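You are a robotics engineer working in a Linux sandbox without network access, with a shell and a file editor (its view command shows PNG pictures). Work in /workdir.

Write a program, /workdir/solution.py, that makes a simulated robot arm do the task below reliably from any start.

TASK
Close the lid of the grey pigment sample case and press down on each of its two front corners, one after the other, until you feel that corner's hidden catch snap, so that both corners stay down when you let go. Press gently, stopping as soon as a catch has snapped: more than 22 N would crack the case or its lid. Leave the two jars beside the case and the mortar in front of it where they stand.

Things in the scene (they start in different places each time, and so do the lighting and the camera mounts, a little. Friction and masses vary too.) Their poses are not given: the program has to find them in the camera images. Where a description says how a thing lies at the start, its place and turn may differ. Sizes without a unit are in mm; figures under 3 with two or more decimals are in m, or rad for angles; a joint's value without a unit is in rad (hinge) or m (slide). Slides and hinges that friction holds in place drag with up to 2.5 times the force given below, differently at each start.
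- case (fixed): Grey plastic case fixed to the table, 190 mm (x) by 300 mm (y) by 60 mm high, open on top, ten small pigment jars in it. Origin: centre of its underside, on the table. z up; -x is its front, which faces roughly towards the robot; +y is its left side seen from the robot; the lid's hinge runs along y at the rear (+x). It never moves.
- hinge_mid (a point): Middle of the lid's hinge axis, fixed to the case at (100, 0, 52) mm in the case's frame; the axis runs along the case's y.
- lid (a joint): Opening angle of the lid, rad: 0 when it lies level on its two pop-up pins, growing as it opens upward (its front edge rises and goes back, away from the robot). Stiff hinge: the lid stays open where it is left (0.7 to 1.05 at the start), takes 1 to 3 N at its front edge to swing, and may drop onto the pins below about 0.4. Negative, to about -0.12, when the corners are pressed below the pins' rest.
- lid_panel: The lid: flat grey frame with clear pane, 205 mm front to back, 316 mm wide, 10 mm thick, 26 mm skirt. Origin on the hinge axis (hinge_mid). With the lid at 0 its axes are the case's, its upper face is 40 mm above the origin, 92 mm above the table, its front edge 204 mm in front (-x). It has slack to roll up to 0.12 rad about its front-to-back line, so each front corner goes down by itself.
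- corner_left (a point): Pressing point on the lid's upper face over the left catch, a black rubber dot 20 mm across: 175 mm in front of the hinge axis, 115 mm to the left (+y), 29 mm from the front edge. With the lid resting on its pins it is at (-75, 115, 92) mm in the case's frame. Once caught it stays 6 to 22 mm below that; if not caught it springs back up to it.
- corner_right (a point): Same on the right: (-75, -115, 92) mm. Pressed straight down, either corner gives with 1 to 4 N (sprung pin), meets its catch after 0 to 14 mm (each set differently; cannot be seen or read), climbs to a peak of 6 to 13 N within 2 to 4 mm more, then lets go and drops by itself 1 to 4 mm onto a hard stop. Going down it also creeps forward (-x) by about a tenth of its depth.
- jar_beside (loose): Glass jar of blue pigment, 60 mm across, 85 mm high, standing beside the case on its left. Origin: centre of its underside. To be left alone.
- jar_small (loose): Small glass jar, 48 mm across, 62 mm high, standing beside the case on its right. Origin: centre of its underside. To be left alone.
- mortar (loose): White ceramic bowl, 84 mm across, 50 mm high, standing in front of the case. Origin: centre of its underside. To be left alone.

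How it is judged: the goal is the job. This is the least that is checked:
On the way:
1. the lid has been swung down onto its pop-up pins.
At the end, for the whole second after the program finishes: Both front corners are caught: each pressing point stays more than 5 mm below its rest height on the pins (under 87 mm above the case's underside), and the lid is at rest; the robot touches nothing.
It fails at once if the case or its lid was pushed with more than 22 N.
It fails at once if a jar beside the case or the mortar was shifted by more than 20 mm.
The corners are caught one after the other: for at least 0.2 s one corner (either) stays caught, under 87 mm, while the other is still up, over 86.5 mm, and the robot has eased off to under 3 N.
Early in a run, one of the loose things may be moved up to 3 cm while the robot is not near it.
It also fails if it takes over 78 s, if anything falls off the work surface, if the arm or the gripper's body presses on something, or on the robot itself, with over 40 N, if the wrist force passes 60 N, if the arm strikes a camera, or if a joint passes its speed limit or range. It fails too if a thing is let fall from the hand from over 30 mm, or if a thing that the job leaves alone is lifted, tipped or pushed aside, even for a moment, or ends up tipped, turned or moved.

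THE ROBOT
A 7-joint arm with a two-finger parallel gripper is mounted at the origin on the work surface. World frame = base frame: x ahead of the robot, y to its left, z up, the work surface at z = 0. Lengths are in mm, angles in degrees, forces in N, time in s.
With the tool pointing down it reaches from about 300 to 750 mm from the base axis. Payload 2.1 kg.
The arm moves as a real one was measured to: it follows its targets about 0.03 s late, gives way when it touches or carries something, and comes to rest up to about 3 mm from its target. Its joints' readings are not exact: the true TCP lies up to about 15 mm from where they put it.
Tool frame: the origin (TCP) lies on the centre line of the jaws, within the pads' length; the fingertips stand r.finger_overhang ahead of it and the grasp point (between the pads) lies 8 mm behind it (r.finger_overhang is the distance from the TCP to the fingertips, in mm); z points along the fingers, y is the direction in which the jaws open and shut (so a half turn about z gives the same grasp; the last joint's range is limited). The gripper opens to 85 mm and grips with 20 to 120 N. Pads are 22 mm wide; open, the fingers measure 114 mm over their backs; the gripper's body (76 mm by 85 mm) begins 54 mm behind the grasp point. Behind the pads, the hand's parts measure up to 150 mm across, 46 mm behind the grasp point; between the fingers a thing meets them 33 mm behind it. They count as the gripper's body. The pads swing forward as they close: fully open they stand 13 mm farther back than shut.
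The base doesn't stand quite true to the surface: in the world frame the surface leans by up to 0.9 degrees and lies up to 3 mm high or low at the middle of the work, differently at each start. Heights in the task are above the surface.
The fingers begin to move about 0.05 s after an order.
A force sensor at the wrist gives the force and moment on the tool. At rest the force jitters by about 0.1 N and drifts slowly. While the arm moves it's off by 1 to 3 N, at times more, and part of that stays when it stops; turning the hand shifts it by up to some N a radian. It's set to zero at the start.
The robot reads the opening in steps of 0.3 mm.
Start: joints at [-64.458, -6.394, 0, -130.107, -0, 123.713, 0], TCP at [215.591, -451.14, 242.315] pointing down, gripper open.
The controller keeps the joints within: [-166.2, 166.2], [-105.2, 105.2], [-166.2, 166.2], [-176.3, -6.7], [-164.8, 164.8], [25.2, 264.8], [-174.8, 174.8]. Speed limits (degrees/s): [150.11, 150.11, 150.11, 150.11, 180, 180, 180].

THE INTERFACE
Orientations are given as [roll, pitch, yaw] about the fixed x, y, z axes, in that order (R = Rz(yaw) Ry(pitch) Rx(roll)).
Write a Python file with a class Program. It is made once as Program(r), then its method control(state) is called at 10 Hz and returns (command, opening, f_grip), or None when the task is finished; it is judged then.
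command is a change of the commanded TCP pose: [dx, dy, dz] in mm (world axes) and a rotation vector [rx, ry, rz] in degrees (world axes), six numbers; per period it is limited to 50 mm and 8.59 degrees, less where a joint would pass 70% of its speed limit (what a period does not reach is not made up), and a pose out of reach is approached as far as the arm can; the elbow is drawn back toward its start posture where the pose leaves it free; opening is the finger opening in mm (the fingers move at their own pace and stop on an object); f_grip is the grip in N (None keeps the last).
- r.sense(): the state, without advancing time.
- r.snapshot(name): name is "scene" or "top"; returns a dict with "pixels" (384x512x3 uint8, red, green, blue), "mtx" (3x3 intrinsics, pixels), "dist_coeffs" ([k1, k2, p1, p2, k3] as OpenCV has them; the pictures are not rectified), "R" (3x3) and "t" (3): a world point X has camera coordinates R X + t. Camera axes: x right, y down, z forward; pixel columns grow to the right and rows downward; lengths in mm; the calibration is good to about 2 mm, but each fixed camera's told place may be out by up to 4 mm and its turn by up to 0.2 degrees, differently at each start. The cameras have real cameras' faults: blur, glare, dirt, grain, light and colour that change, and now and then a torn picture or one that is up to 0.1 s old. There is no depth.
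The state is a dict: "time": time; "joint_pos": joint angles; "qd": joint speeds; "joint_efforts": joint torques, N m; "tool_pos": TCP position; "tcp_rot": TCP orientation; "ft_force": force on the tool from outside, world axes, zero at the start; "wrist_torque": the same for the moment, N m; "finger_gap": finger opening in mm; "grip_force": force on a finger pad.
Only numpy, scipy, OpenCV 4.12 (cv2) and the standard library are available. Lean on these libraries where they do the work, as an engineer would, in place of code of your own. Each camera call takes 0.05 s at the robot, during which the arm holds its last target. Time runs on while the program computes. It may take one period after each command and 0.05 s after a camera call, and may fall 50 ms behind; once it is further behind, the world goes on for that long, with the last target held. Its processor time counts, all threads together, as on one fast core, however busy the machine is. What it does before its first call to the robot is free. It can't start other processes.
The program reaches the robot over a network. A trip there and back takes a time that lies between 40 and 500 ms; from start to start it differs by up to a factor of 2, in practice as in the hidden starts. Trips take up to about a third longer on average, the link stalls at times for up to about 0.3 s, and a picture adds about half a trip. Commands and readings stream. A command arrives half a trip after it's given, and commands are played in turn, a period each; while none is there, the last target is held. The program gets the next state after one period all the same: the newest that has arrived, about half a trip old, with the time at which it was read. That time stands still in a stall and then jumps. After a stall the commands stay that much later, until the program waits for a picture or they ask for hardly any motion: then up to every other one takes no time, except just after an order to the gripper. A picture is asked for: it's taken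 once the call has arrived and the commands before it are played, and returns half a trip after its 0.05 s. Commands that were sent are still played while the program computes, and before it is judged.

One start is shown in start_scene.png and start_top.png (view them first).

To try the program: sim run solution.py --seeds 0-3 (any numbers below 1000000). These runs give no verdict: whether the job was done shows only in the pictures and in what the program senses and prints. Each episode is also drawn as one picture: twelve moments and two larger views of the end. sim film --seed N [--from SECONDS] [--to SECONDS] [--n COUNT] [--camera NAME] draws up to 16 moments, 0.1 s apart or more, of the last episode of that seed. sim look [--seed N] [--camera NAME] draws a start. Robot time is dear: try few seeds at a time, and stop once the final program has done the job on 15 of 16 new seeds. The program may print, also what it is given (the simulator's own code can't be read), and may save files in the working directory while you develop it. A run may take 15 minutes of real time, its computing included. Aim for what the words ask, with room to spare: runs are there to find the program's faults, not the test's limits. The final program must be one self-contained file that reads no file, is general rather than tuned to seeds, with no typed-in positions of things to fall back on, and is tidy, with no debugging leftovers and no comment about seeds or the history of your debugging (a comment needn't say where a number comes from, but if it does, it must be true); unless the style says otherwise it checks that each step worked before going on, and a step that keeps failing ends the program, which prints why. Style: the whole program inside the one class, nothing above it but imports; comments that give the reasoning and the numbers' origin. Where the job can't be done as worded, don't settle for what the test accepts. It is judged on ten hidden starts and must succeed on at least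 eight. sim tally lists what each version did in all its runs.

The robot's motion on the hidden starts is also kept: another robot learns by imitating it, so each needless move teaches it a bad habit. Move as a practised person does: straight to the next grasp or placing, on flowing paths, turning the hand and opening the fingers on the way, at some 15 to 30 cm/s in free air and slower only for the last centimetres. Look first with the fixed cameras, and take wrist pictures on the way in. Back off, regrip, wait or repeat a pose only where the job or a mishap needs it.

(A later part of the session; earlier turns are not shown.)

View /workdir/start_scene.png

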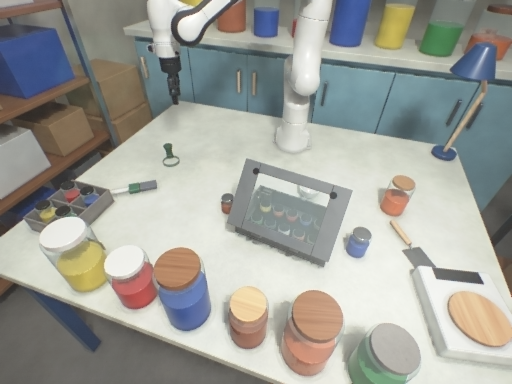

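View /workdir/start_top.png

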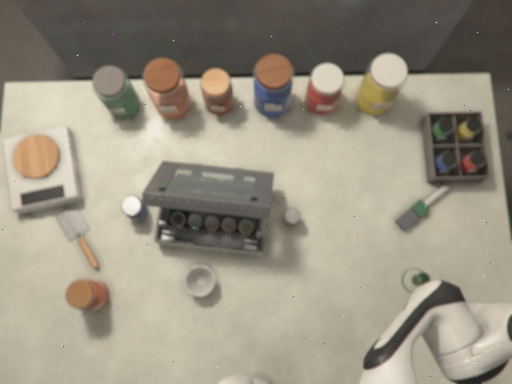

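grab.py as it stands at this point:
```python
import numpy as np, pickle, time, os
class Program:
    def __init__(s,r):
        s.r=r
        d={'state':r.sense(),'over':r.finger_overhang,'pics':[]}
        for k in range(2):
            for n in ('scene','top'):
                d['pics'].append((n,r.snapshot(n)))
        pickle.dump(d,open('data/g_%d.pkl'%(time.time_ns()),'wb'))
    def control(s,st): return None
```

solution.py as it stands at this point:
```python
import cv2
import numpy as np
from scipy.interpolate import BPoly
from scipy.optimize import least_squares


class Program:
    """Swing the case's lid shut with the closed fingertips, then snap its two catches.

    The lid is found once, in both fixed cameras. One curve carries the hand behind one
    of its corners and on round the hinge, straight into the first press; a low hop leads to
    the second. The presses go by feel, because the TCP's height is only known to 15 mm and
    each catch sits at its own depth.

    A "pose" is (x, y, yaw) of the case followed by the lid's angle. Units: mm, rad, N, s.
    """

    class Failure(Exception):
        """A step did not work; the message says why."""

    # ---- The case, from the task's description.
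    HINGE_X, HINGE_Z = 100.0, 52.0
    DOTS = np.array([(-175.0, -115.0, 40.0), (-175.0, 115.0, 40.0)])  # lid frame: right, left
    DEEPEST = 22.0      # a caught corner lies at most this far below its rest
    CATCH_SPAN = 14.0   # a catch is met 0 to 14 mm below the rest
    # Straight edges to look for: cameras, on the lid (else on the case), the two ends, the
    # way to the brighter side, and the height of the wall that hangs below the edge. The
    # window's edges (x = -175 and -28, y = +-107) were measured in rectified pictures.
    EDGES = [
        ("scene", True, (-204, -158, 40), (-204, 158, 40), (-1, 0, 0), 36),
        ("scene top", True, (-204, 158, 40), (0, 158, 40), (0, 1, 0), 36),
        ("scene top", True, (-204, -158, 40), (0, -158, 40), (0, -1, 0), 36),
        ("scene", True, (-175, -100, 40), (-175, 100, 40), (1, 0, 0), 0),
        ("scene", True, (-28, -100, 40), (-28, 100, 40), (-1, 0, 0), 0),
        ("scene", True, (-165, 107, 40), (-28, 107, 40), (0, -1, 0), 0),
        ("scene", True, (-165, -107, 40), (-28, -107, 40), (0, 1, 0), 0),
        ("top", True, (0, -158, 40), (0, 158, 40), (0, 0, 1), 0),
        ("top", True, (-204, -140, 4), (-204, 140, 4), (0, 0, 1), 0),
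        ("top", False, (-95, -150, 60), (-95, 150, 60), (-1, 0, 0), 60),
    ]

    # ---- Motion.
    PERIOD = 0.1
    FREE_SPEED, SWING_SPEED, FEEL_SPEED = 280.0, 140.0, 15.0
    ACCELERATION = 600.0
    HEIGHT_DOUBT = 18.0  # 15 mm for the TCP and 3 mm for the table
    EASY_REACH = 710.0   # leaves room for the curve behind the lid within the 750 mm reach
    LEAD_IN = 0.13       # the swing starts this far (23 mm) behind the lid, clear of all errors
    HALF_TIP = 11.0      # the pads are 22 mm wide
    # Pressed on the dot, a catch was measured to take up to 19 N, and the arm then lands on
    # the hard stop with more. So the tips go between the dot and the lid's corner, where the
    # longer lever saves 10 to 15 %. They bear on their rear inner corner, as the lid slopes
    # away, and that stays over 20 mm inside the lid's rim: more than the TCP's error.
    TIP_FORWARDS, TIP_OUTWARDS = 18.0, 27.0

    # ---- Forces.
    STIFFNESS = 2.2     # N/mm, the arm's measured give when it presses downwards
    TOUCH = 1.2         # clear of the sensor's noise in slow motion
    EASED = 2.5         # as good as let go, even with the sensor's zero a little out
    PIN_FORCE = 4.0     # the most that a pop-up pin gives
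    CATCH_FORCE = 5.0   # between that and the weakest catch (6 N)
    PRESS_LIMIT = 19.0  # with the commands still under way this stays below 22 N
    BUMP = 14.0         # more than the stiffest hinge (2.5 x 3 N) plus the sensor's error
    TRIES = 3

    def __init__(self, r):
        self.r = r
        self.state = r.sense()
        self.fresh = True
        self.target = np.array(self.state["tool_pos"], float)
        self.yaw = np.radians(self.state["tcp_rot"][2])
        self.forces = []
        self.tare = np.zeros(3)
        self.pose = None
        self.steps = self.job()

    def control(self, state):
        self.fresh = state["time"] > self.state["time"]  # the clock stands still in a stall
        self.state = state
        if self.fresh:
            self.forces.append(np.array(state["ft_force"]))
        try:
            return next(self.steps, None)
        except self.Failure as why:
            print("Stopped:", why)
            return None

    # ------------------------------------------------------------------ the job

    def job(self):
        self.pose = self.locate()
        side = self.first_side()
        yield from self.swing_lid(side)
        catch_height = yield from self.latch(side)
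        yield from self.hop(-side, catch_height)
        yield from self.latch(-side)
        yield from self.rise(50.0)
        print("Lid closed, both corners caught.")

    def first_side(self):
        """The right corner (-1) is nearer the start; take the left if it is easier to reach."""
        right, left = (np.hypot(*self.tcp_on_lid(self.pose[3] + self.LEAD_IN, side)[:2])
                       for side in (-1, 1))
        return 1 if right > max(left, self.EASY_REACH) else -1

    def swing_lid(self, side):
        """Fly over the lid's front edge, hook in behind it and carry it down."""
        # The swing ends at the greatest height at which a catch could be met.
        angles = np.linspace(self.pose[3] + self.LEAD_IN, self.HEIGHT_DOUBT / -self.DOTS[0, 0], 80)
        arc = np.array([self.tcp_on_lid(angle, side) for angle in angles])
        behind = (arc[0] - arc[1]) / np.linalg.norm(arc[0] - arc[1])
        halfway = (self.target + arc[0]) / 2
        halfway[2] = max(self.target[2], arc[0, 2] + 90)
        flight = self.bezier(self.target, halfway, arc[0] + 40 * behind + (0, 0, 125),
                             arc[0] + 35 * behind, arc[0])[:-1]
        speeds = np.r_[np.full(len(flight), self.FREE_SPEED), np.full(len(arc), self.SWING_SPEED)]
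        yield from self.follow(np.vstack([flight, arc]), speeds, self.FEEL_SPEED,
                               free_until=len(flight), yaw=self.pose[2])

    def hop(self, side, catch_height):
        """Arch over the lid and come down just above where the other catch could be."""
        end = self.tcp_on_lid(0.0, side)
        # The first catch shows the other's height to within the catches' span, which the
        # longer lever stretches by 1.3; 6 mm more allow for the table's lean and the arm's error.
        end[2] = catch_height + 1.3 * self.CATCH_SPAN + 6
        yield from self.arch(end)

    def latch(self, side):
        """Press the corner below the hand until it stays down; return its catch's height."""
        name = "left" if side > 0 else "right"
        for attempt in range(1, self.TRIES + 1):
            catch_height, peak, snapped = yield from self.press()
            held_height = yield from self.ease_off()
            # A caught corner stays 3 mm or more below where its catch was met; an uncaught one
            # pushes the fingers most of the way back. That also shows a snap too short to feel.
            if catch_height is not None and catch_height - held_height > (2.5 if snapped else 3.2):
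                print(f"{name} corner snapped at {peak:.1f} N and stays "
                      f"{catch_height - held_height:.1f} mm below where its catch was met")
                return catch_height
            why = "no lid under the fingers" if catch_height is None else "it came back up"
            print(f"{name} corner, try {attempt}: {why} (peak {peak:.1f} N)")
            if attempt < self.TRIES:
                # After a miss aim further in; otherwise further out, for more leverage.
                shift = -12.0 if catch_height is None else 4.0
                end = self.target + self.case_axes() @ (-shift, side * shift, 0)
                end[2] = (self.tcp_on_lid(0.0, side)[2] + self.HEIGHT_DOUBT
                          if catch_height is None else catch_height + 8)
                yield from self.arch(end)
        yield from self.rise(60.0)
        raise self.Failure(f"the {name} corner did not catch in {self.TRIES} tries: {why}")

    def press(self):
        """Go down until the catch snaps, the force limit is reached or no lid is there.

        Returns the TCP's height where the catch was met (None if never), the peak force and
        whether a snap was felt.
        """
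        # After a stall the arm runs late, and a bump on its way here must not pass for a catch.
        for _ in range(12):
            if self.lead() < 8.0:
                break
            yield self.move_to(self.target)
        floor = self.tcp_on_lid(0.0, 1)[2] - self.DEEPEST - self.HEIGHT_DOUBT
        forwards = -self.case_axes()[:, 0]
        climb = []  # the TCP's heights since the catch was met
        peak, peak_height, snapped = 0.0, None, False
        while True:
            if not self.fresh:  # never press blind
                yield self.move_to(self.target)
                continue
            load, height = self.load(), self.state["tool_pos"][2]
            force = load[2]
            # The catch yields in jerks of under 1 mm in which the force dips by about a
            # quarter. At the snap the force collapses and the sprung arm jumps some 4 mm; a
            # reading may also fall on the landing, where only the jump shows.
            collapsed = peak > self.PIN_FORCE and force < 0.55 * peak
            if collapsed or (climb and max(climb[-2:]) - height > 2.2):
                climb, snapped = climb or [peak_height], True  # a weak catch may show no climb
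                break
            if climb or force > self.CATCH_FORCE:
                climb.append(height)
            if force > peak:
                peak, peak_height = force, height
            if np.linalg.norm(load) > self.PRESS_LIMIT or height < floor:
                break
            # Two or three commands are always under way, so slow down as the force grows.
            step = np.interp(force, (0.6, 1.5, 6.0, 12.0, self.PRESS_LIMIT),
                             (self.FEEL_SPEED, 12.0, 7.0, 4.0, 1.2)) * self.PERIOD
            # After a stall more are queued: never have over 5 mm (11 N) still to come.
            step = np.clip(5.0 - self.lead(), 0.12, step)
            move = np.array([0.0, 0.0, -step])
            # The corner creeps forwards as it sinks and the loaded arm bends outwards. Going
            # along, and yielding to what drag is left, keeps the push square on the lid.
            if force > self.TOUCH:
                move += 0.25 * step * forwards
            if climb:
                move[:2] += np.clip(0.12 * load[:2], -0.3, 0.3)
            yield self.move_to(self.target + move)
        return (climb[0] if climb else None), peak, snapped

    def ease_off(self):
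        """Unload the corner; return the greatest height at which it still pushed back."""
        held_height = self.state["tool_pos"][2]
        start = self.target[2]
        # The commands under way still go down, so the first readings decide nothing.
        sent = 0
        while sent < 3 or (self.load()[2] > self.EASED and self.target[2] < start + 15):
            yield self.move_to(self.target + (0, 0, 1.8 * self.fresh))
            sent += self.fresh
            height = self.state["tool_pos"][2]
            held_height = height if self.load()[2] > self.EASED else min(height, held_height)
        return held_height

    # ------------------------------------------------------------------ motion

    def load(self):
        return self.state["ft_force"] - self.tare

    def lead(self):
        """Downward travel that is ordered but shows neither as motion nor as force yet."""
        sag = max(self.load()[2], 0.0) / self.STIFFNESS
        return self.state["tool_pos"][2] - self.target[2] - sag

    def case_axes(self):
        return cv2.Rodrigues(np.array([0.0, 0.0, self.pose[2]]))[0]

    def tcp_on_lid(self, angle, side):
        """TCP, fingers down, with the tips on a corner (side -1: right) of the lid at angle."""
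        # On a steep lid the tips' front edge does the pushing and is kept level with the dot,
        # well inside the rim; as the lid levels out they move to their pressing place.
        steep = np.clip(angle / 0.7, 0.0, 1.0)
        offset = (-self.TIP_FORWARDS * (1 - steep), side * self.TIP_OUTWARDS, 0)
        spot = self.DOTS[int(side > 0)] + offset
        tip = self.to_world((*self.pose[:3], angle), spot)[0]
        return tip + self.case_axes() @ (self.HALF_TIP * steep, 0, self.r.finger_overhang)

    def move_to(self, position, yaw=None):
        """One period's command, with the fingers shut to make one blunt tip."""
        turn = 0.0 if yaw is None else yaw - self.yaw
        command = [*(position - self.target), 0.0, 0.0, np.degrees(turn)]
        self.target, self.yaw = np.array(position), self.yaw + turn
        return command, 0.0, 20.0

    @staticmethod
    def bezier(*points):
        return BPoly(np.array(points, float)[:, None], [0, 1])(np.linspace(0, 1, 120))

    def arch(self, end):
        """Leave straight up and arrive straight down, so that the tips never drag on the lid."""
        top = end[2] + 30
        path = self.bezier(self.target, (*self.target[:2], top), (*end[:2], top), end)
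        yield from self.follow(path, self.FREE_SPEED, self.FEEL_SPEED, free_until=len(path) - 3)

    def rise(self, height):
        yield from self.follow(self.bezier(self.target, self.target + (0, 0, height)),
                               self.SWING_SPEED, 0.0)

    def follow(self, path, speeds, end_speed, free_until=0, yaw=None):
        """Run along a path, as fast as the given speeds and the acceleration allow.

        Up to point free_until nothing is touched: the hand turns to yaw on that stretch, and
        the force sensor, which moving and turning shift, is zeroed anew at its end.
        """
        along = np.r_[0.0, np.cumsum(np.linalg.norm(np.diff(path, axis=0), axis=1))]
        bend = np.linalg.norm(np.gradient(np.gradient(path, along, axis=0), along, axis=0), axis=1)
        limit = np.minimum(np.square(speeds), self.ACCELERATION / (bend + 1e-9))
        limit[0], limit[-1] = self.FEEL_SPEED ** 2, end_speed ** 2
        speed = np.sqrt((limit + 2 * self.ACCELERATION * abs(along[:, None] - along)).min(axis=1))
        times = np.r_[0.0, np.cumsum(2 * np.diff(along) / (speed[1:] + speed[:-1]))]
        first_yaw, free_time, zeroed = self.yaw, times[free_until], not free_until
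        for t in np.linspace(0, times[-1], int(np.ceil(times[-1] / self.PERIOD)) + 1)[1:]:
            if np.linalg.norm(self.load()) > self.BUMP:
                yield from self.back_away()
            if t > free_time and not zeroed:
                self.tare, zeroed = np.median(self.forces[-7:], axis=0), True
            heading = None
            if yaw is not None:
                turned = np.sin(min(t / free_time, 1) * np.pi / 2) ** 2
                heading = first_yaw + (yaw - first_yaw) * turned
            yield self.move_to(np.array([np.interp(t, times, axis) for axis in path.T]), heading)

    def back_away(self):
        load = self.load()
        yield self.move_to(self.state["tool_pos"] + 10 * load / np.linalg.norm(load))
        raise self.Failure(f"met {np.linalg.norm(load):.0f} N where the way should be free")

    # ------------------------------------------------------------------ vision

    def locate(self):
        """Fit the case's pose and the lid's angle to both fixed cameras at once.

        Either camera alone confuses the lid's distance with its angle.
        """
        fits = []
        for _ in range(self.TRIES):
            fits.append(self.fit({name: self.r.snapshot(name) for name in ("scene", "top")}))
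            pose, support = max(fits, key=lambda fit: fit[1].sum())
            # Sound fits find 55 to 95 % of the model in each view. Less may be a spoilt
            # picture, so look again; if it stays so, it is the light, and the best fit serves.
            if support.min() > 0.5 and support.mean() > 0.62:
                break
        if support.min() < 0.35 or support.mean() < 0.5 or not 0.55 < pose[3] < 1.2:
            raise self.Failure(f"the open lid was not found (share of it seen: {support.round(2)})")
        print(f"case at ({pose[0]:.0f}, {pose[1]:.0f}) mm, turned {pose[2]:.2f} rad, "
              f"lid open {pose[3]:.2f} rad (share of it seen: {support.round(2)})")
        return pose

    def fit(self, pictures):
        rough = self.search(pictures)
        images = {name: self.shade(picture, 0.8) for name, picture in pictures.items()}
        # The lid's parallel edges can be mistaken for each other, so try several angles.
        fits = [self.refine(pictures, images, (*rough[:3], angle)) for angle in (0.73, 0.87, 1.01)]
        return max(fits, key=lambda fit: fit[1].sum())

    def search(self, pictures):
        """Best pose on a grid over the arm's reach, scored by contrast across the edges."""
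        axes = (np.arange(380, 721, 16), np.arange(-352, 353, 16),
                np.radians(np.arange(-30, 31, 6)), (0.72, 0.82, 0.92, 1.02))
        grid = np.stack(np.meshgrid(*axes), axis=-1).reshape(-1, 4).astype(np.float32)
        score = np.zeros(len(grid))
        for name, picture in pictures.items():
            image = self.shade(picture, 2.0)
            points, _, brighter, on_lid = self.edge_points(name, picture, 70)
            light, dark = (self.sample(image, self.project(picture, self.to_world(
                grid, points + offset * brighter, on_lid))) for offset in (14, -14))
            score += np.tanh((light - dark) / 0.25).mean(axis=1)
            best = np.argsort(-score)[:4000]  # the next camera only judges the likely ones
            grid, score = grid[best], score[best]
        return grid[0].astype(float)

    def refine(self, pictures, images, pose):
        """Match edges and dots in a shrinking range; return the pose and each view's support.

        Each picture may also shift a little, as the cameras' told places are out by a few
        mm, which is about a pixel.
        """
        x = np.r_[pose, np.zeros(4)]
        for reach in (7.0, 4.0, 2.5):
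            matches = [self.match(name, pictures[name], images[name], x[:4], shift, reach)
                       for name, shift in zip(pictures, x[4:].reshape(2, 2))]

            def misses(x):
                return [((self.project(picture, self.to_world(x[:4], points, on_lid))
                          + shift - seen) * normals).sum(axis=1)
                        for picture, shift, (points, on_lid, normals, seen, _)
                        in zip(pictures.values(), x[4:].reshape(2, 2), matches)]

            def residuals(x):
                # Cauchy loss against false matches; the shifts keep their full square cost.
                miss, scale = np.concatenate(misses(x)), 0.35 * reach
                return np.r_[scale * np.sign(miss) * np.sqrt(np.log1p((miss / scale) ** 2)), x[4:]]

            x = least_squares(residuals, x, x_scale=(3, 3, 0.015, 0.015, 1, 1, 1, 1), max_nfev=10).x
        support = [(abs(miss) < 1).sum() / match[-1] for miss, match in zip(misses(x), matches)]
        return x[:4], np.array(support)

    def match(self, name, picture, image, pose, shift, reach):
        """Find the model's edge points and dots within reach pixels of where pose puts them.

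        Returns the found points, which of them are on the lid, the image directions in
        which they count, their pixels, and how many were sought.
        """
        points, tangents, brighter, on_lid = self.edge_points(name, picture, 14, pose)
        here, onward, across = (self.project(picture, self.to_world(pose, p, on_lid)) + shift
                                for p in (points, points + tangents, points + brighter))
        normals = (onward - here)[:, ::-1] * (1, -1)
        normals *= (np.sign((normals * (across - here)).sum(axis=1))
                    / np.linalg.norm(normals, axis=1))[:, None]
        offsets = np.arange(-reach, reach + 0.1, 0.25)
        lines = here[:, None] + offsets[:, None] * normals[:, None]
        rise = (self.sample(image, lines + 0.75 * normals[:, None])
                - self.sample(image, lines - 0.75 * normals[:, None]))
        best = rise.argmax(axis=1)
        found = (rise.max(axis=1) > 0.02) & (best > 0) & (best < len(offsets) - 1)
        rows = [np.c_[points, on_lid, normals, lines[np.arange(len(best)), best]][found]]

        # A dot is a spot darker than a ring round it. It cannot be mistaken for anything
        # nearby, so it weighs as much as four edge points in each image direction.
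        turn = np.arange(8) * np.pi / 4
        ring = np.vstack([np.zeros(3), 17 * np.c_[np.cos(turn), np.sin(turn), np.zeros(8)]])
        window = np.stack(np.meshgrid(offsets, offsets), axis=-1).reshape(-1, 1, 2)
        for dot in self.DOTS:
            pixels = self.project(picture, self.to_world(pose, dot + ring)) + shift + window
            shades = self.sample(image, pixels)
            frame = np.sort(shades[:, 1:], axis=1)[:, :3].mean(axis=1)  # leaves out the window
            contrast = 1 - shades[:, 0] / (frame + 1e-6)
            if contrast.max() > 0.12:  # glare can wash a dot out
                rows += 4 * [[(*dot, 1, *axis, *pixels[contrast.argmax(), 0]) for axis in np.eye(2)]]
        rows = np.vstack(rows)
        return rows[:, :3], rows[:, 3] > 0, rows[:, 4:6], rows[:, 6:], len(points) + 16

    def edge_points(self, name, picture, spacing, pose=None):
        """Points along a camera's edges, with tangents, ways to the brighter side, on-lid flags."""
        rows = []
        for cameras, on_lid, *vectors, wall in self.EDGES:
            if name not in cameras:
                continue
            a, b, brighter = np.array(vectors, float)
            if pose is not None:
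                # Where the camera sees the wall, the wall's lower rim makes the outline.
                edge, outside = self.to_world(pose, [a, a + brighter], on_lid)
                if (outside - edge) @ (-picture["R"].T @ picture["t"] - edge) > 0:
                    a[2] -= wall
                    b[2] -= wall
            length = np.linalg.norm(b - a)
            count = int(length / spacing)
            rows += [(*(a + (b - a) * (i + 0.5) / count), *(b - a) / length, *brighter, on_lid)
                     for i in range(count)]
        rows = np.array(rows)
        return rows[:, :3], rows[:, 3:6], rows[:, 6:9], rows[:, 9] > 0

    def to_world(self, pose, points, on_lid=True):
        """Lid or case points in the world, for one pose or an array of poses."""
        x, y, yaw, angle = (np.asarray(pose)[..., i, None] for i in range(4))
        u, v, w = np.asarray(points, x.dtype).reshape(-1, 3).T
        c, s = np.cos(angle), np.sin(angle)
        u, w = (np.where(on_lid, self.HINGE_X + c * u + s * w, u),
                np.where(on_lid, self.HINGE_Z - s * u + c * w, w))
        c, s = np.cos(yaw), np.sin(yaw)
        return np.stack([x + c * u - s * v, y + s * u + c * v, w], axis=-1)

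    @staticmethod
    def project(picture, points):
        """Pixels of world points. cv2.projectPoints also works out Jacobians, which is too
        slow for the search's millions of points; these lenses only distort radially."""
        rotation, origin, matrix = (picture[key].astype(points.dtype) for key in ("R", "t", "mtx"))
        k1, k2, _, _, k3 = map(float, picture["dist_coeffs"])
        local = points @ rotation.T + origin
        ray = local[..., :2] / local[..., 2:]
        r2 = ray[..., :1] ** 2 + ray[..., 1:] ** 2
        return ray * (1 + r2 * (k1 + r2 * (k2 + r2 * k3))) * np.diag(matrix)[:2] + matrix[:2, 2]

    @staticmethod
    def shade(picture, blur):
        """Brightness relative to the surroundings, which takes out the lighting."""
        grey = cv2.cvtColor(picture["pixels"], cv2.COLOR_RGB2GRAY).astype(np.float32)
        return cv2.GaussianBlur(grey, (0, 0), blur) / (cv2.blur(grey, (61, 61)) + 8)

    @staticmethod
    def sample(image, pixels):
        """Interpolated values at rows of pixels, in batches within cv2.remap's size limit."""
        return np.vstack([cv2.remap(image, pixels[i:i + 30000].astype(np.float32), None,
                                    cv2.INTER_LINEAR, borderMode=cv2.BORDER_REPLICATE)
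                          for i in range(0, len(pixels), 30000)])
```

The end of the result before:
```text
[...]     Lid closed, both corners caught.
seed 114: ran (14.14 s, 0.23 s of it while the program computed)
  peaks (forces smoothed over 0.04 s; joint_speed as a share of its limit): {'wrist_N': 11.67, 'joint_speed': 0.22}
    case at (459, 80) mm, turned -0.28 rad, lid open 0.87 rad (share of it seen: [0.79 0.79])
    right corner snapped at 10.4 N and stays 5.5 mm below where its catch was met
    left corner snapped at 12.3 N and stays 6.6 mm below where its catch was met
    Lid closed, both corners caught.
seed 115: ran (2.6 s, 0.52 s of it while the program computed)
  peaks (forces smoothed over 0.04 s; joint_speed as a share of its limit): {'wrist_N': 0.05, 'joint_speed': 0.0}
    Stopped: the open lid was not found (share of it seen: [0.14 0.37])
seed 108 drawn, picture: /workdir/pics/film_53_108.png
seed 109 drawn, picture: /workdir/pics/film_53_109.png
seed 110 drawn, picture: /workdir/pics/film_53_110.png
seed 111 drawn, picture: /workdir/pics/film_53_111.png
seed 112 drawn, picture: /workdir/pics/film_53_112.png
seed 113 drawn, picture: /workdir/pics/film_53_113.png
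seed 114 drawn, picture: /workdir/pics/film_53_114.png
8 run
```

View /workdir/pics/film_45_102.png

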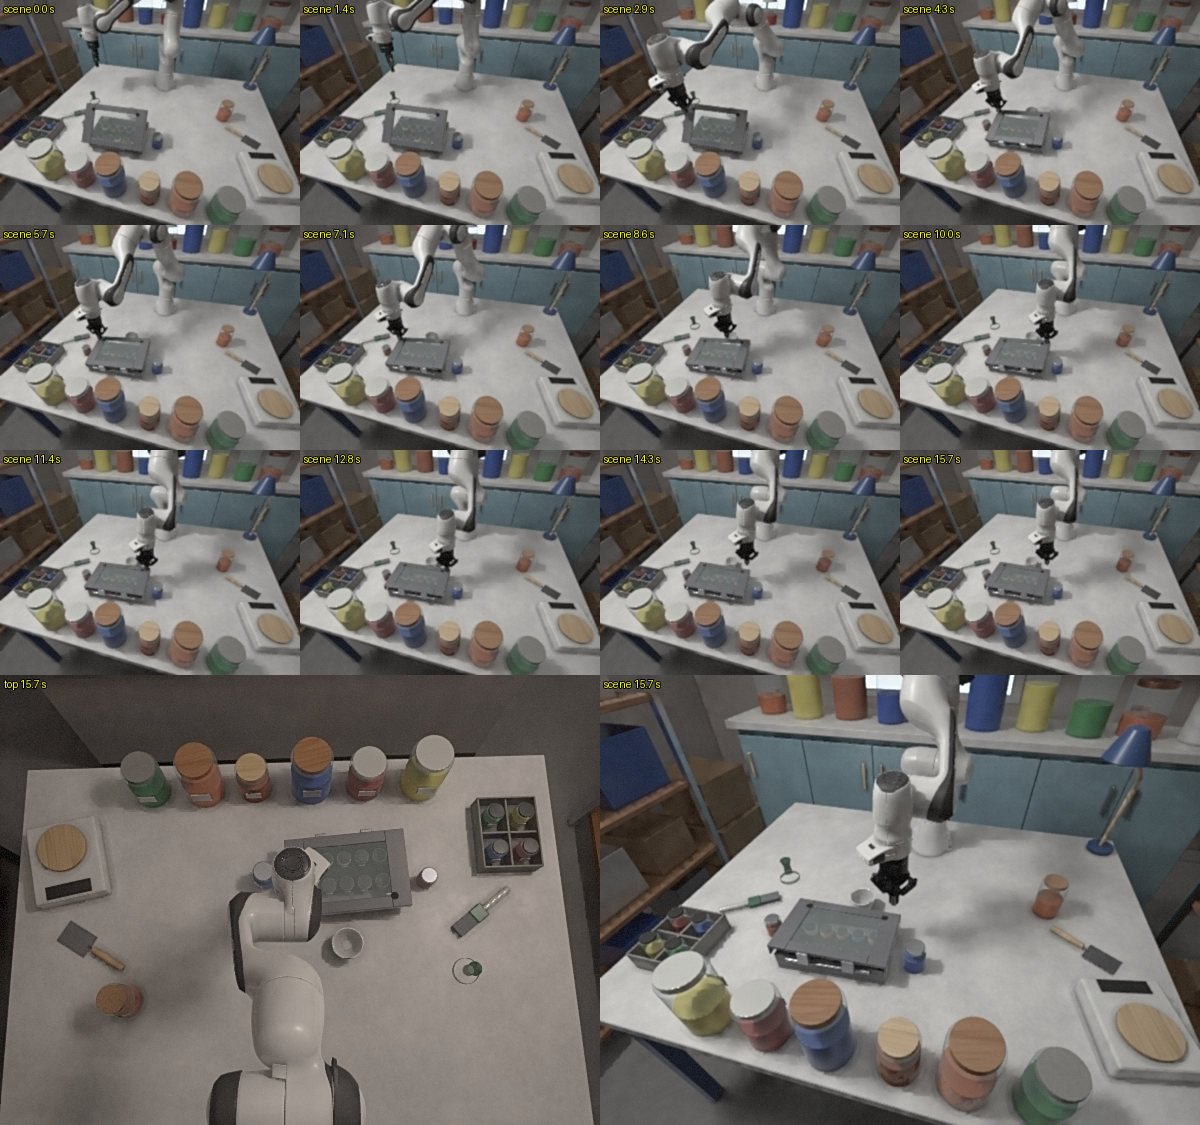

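```bash
cd /workdir; sim run grab.py --seeds 115 >/dev/null; python3 - <<'E'
import pickle,glob,cv2,numpy as np
from solution import Program as P
p=P.__new__(P)
d=pickle.load(open(sorted(glob.glob('data/g_*'))[-1],'rb')); pics=dict(d['pics'][:2])
print(p.search(pics),p.fit(pics))
cv2.imwrite('z.png',np.hstack([cv2.resize(q['pixels'][...,::-1],None,fx=1.8,fy=1.8,interpolation=cv2.INTER_CUBIC) for q in pics.values()]))
E
```

View /workdir/z.png

```text
[7.16000000e+02 6.40000000e+01 3.14159274e-01 7.20000029e-01] (array([7.22679306e+02, 7.23367890e+01, 2.76020419e-01, 1.00139606e+00]), array([0.16071429, 0.31775701]))
```

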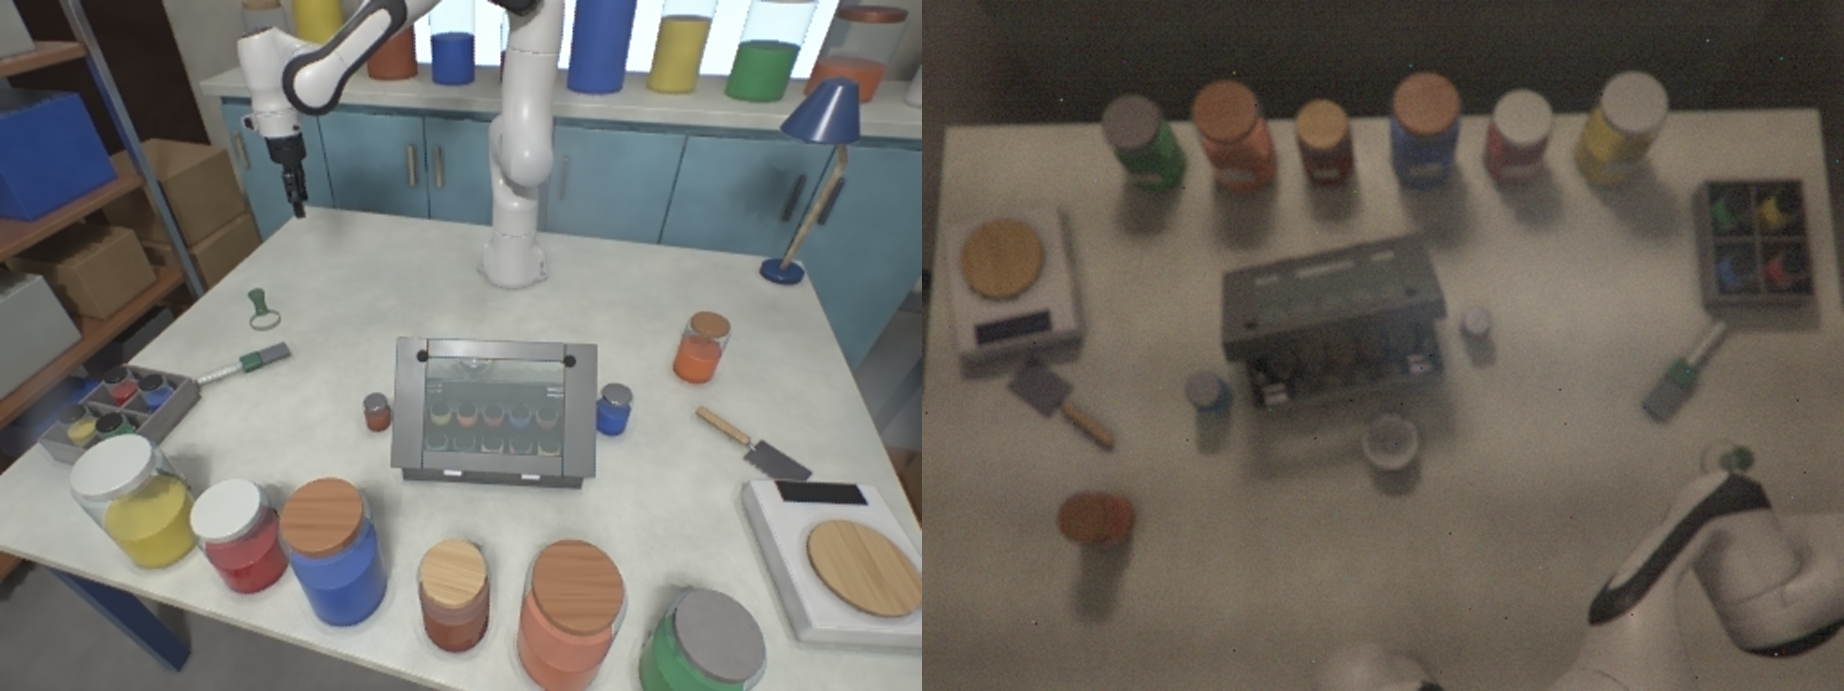

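```bash
cd /workdir; cp solution.py sol_v1.py; sim run grab.py --seeds 200-229 | tail -1
python3 - <<'E'
s=open('solution.py').read()
def rep(a,b):
    global s
    assert s.count(a)==1,a
    s=s.replace(a,b)
a=s.index('    # Straight edges to look'); b=s.index('    # ---- Motion.')
s=s[:a]+'''    # Straight edges to look for: cameras, on the lid (else on the case), the two ends, the
    # way across the edge, and the height of the wall that hangs below it.
    # Along the outline that way leads to the table, which is always the brighter side.
    OUTLINE = [
        ("scene", True, (-204, -158, 40), (-204, 158, 40), (-1, 0, 0), 36),
        ("scene top", True, (-204, 158, 40), (0, 158, 40), (0, 1, 0), 36),
        ("scene top", True, (-204, -158, 40), (0, -158, 40), (0, -1, 0), 36),
        ("top", True, (0, -158, 40), (0, 158, 40), (0, 0, 1), 0),
        ("top", False, (-95, -150, 60), (-95, 150, 60), (-1, 0, 0), 60),
    ]
    # At the window (measured in rectified pictures) and the skirt's lower rim either side
    # may be the brighter one, as the light falls.
    INNER_EDGES = [
        ("scene", True, (-175, -100, 40), (-175, 100, 40), (1, 0, 0), 0),
        ("scene", True, (-28, -100, 40), (-28, 100, 40), (-1, 0, 0), 0),
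        ("scene", True, (-165, 107, 40), (-28, 107, 40), (0, -1, 0), 0),
        ("scene", True, (-165, -107, 40), (-28, -107, 40), (0, 1, 0), 0),
        ("top", True, (-204, -140, 4), (-204, 140, 4), (0, 0, 1), 0),
    ]

'''+s[b:]
rep('''scored by contrast across the edges."""''','''scored by contrast across the outline."""''')
rep('''            points, _, brighter, on_lid = self.edge_points(name, picture, 70)
''','''            points, _, outwards, on_lid = self.edge_points(self.OUTLINE, name, picture, 45)
''')
rep("points + offset * brighter","points + offset * outwards")
rep('''        points, tangents, brighter, on_lid = self.edge_points(name, picture, 14, pose)
        here, onward, across = (self.project(picture, self.to_world(pose, p, on_lid)) + shift
                                for p in (points, points + tangents, points + brighter))
''','''        outline, inner = (self.edge_points(edges, name, picture, 14, pose)
                          for edges in (self.OUTLINE, self.INNER_EDGES))
        points, tangents, ways, on_lid = map(np.concatenate, zip(outline, inner))
        here, onward, across = (self.project(picture, self.to_world(pose, p, on_lid)) + shift
                                for p in (points, points + tangents, points + ways))
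''')
rep('''        best = rise.argmax(axis=1)
''','''        rise[len(outline[0]):] = abs(rise[len(outline[0]):])
        best = rise.argmax(axis=1)
''')
a=s.index('    def edge_points'); b=s.index('    def to_world')
e=s[a:b].replace("self, name, picture","self, edges, name, picture").replace("self.EDGES","edges").replace("ways to the brighter side","ways across and").replace("and, on-lid","and on-lid").replace("brighter","across")
s=s[:a]+e+s[b:]
open('solution.py','w').write(s)
E
cat > cmp.py <<'E'
import glob,pickle,numpy as np,cv2,time
import solution,sol_v1
np.set_printoptions(suppress=True,linewidth=220,precision=2,floatmode='fixed')
A=solution.Program.__new__(solution.Program);B=sol_v1.Program.__new__(sol_v1.Program);T=[]
for i,f in enumerate(sorted(glob.glob('data/g_*'))):
    d=pickle.load(open(f,'rb')); p1,p2=dict(d['pics'][:2]),dict(d['pics'][2:])
    r=A.search(p1);a,q=A.fit(p1);a2,q2=A.fit(p2);b,qb=B.fit(p1)
    print(i,a,q,'rough',(r-a)[:3],'rep',(a2-a)[[0,1,3]],'old',(b-a)[[0,1,3]],qb)
    row=[]
    for n,p in p1.items():
        c=A.project(p,np.array([a[0]+20,a[1],110.])).astype(int)
        im=cv2.resize(cv2.getRectSubPix(p['pixels'],(150,110),tuple(map(float,c)))[...,::-1],None,fx=2,fy=2,interpolation=cv2.INTER_CUBIC).copy()
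        P,_,_,L=A.edge_points(A.OUTLINE+A.INNER_EDGES,n,p,20,a)
        for u in A.project(p,A.to_world(a,np.vstack([P,A.DOTS]),np.r_[L,True,True])): cv2.circle(im,tuple(((u-c+[74.5,54.5]+.5)*2-.5).round().astype(int)),1,(0,255,0),-1)
        row.append(im)
    cv2.putText(row[0],str(i),(3,15),0,.5,(0,0,255),2);T.append(np.hstack(row))
T=T[14:]
while len(T)%3:T.append(T[0]*0)
R=[np.hstack(T[i:i+3]) for i in range(0,len(T),3)]
cv2.imwrite('m0.png',np.vstack(R[:6]));cv2.imwrite('m1.png',np.vstack(R[6:]))
E
OMP_NUM_THREADS=1 python3 cmp.py
```

```text
30 run
0 [548.52  -0.01  -0.26   0.75] [0.83 0.88] rough [-8.52  0.01  0.05] rep [0.06 0.20 0.00] old [ 0.22 -0.10 -0.00] [0.83 0.85]
1 [482.72 145.97   0.20   0.94] [0.92 0.92] rough [ 9.28 -1.97  0.01] rep [-0.33  0.23 -0.00] old [ 0.04 -0.00 -0.00] [0.91 0.92]
2 [600.96  23.55  -0.04   0.87] [0.94 0.83] rough [ 3.04  8.45 -0.07] rep [ 0.12 -0.00 -0.00] old [-0.01 -0.11 -0.00] [0.94 0.83]
3 [510.04 122.63  -0.11   0.83] [0.92 0.68] rough [ -2.04 -10.63   0.01] rep [-0.56  0.26  0.01] old [ 0.00 -0.00  0.00] [0.92 0.68]
4 [565.12 130.06   0.01   0.97] [0.81 0.66] rough [ 6.88 -2.06 -0.01] rep [-0.42  0.42  0.00] old [ 0.15  0.06 -0.01] [0.81 0.62]
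5 [480.93   8.13   0.05   0.92] [0.79 0.78] rough [-4.93  7.87 -0.05] rep [ 0.15  0.23 -0.00] old [ 0.47  0.02 -0.00] [0.71 0.77]
6 [513.49  25.49  -0.07   0.85] [0.95 0.72] rough [-5.49 -9.49  0.07] rep [-0.09 -0.52 -0.00] old [ 0.10 -0.10 -0.00] [0.91 0.75]
7 [584.24 104.91  -0.15   0.72] [0.80 0.61] rough [ 3.76 -8.91  0.05] rep [ 0.98  0.24 -0.01] old [-0.16 -0.25 -0.01] [0.74 0.60]
8 [579.89  93.35   0.04   0.79] [0.95 0.85] rough [ 8.11  2.65 -0.04] rep [ 0.28  0.23 -0.00] old [ 0.62 -0.13 -0.00] [0.94 0.87]
9 [457.40 233.11   0.17   0.75] [0.95 0.71] rough [ 2.60 -9.11  0.04] rep [-0.34 -0.34  0.00] old [-0.39 -0.10  0.00] [0.95 0.72]
10 [ 558.40 -156.73   -0.21    1.02] [0.72 0.93] rough [-2.40 -3.27  0.01] rep [ 0.20 -0.01 -0.00] old [-0.01  0.02  0.00] [0.72 0.93]
11 [ 484.14 -159.26    0.14    0.96] [0.87 0.80] rough [ 7.86 -0.74  0.07] rep [ 0.21 -0.51 -0.00] old [ 0.17  0.07 -0.00] [0.88 0.76]
12 [469.82 143.12  -0.19   0.96] [0.94 0.71] rough [-9.82  0.88 -0.02] rep [-0.02  0.27  0.00] old [ 0.20  0.17 -0.00] [0.94 0.65]
13 [520.95  41.83  -0.28   0.98] [0.85 0.93] rough [ 3.05  6.17 -0.04] rep [ 0.16 -0.34  0.00] old [ 0.01  0.02 -0.00] [0.86 0.92]
14 [556.66  70.62   0.19   0.77] [0.74 0.67] rough [-0.66 -6.62  0.02] rep [168.24   1.91   0.23] old [166.02   1.72   0.23] [0.16 0.32]
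15 [480.44 -93.06  -0.16   0.87] [0.74 0.79] rough [-4.44 -2.94  0.06] rep [-0.18 -0.07  0.00] old [-0.07 -0.18 -0.00] [0.73 0.79]
16 [622.59 -68.20   0.06   0.68] [0.82 0.75] rough [-2.59  4.20  0.05] rep [-0.12 -0.19  0.00] old [-0.13 -0.09  0.00] [0.82 0.73]
17 [531.65  15.90  -0.04   0.89] [0.92 0.81] rough [8.35 0.10 0.04] rep [ 0.81  0.23 -0.01] old [ 0.44 -0.10 -0.00] [0.93 0.80]
18 [615.54  59.41   0.03   0.93] [0.81 0.82] rough [  4.46 -11.41   0.07] rep [-0.39 -0.42 -0.00] old [-0.23 -0.19 -0.00] [0.81 0.80]
19 [599.57 135.47  -0.22   0.93] [0.88 0.62] rough [ 4.43 -7.47  0.01] rep [-0.33 -0.01  0.00] old [-28.57   5.90   0.18] [0.45 0.41]
20 [ 596.40 -102.50    0.05    1.01] [0.74 0.68] rough [7.60 6.50 0.16] rep [ 0.28 -0.20 -0.00] old [-0.12 -0.15 -0.00] [0.69 0.67]
21 [588.55  43.04  -0.18   0.95] [0.73 0.56] rough [-0.55  4.96  0.07] rep [-0.17  0.84  0.01] old [-1.40 -0.40  0.00] [0.71 0.50]
22 [462.40 120.64   0.18   0.79] [0.90 0.79] rough [13.60  7.36  0.03] rep [-1.09 -0.39  0.01] old [-0.73 -0.25  0.01] [0.90 0.79]
23 [575.97 -57.98   0.26   0.83] [0.63 0.45] rough [-19.97  -6.02  -0.15] rep [-1.40  0.09  0.01] old [-1.72  6.39  0.11] [0.50 0.46]
24 [465.43 -71.51  -0.29   1.06] [0.74 0.72] rough [10.57 -8.49 -0.03] rep [-0.02 -0.01 -0.00] old [ 0.15  0.08 -0.00] [0.76 0.72]
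25 [596.73   4.28  -0.08   0.87] [0.95 0.85] rough [ 7.27 -4.28 -0.02] rep [-0.21  0.58  0.00] old [-0.06  0.07  0.00] [0.96 0.86]
26 [588.79  94.28  -0.16   0.84] [0.96 0.79] rough [-0.79  1.72  0.06] rep [ 0.33 -0.46 -0.00] old [ 0.22  0.20 -0.00] [0.96 0.77]
27 [ 473.56 -152.75    0.17    0.85] [0.87 0.78] rough [ 2.44  8.75 -0.06] rep [ 0.32  0.00 -0.00] old [ 0.05 -0.19 -0.00] [0.91 0.78]
28 [ 588.90 -120.08    0.25    0.97] [0.89 0.87] rough [-0.90 -7.92  0.07] rep [ 0.04 -0.03 -0.00] old [ 0.01 -0.18 -0.00] [0.89 0.84]
29 [473.18 -25.48   0.14   0.75] [0.81 0.70] rough [ 2.82 -6.52 -0.04] rep [-0.30  0.04  0.00] old [ 1.34 -0.09 -0.00] [0.67 0.70]
30 [450.22 102.16  -0.19   0.72] [0.88 0.71] rough [-6.22 -6.16  0.08] rep [-0.28 -0.43  0.00] old [-6.69  1.29  0.19] [0.60 0.53]
31 [510.09   8.88   0.29   0.94] [0.99 0.78] rough [-2.09  7.12 -0.08] rep [-0.10 -0.18  0.00] old [-0.01  0.03 -0.00] [0.99 0.79]
32 [541.70 -36.94   0.05   0.74] [0.89 0.81] rough [-1.70  4.94 -0.05] rep [-0.25  0.06  0.00] old [-0.15 -0.20 -0.00] [0.92 0.81]
33 [559.16 -18.22  -0.22   1.03] [0.78 0.75] rough [-3.16  2.22  0.01] rep [0.17 0.61 0.00] old [ 1.39  0.14 -0.00] [0.84 0.82]
34 [548.86 -50.95   0.29   0.94] [0.76 0.64] rough [-8.86  2.95  0.02] rep [ 0.12  0.32 -0.00] old [-0.44 -0.07  0.00] [0.79 0.64]
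35 [455.92 -63.29   0.10   0.97] [0.96 0.98] rough [ 4.08 -0.71  0.01] rep [0.31 0.70 0.00] old [ 0.17  0.10 -0.00] [0.96 0.98]
36 [ 543.34 -176.77    0.25    0.94] [0.85 0.78] rough [-3.34  0.77  0.07] rep [-0.99 -0.57  0.00] old [ 0.04 -0.04 -0.00] [0.86 0.77]
37 [610.38 -41.94   0.22   0.90] [0.74 0.73] rough [ 9.62 -6.06  0.10] rep [11.51  2.08 -0.07] old [-0.64 -0.21  0.00] [0.78 0.72]
38 [562.47   9.65   0.25   0.79] [0.95 0.76] rough [-6.47  6.35 -0.04] rep [ 0.12 -0.01 -0.00] old [ 0.01  0.04 -0.00] [0.95 0.77]
39 [595.43 124.39  -0.26   0.88] [0.77 0.57] rough [-7.43  3.61  0.05] rep [0.09 0.27 0.00] old [-0.30 -0.47  0.00] [0.79 0.56]
40 [540.60  13.53  -0.10   1.00] [0.77 0.74] rough [15.40  2.47 -0.01] rep [ 0.22 -0.08 -0.00] old [0.49 0.21 0.00] [0.71 0.72]
41 [570.70  29.48  -0.17   1.00] [0.88 0.75] rough [1.30 2.52 0.06] rep [ 0.00 -0.01 -0.00] old [-0.44 -0.18  0.00] [0.85 0.71]
42 [613.00  39.17   0.29   1.09] [0.26 0.29] rough [7.00 8.83 0.02] rep [10.58 14.50 -0.29] old [25.69 65.28 -0.45] [0.42 0.25]
43 [612.11  86.96  -0.13   0.99] [0.77 0.71] rough [-8.11  9.04 -0.08] rep [ 0.12  0.14 -0.00] old [ 0.07  0.15 -0.00] [0.84 0.71]
44 [591.70 -45.71  -0.28   0.76] [0.87 0.95] rough [-3.70 -2.29  0.07] rep [ 0.31 -0.11  0.00] old [ 0.11  0.06 -0.00] [0.88 0.93]
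```

View /workdir/m0.png

View /workdir/m1.png

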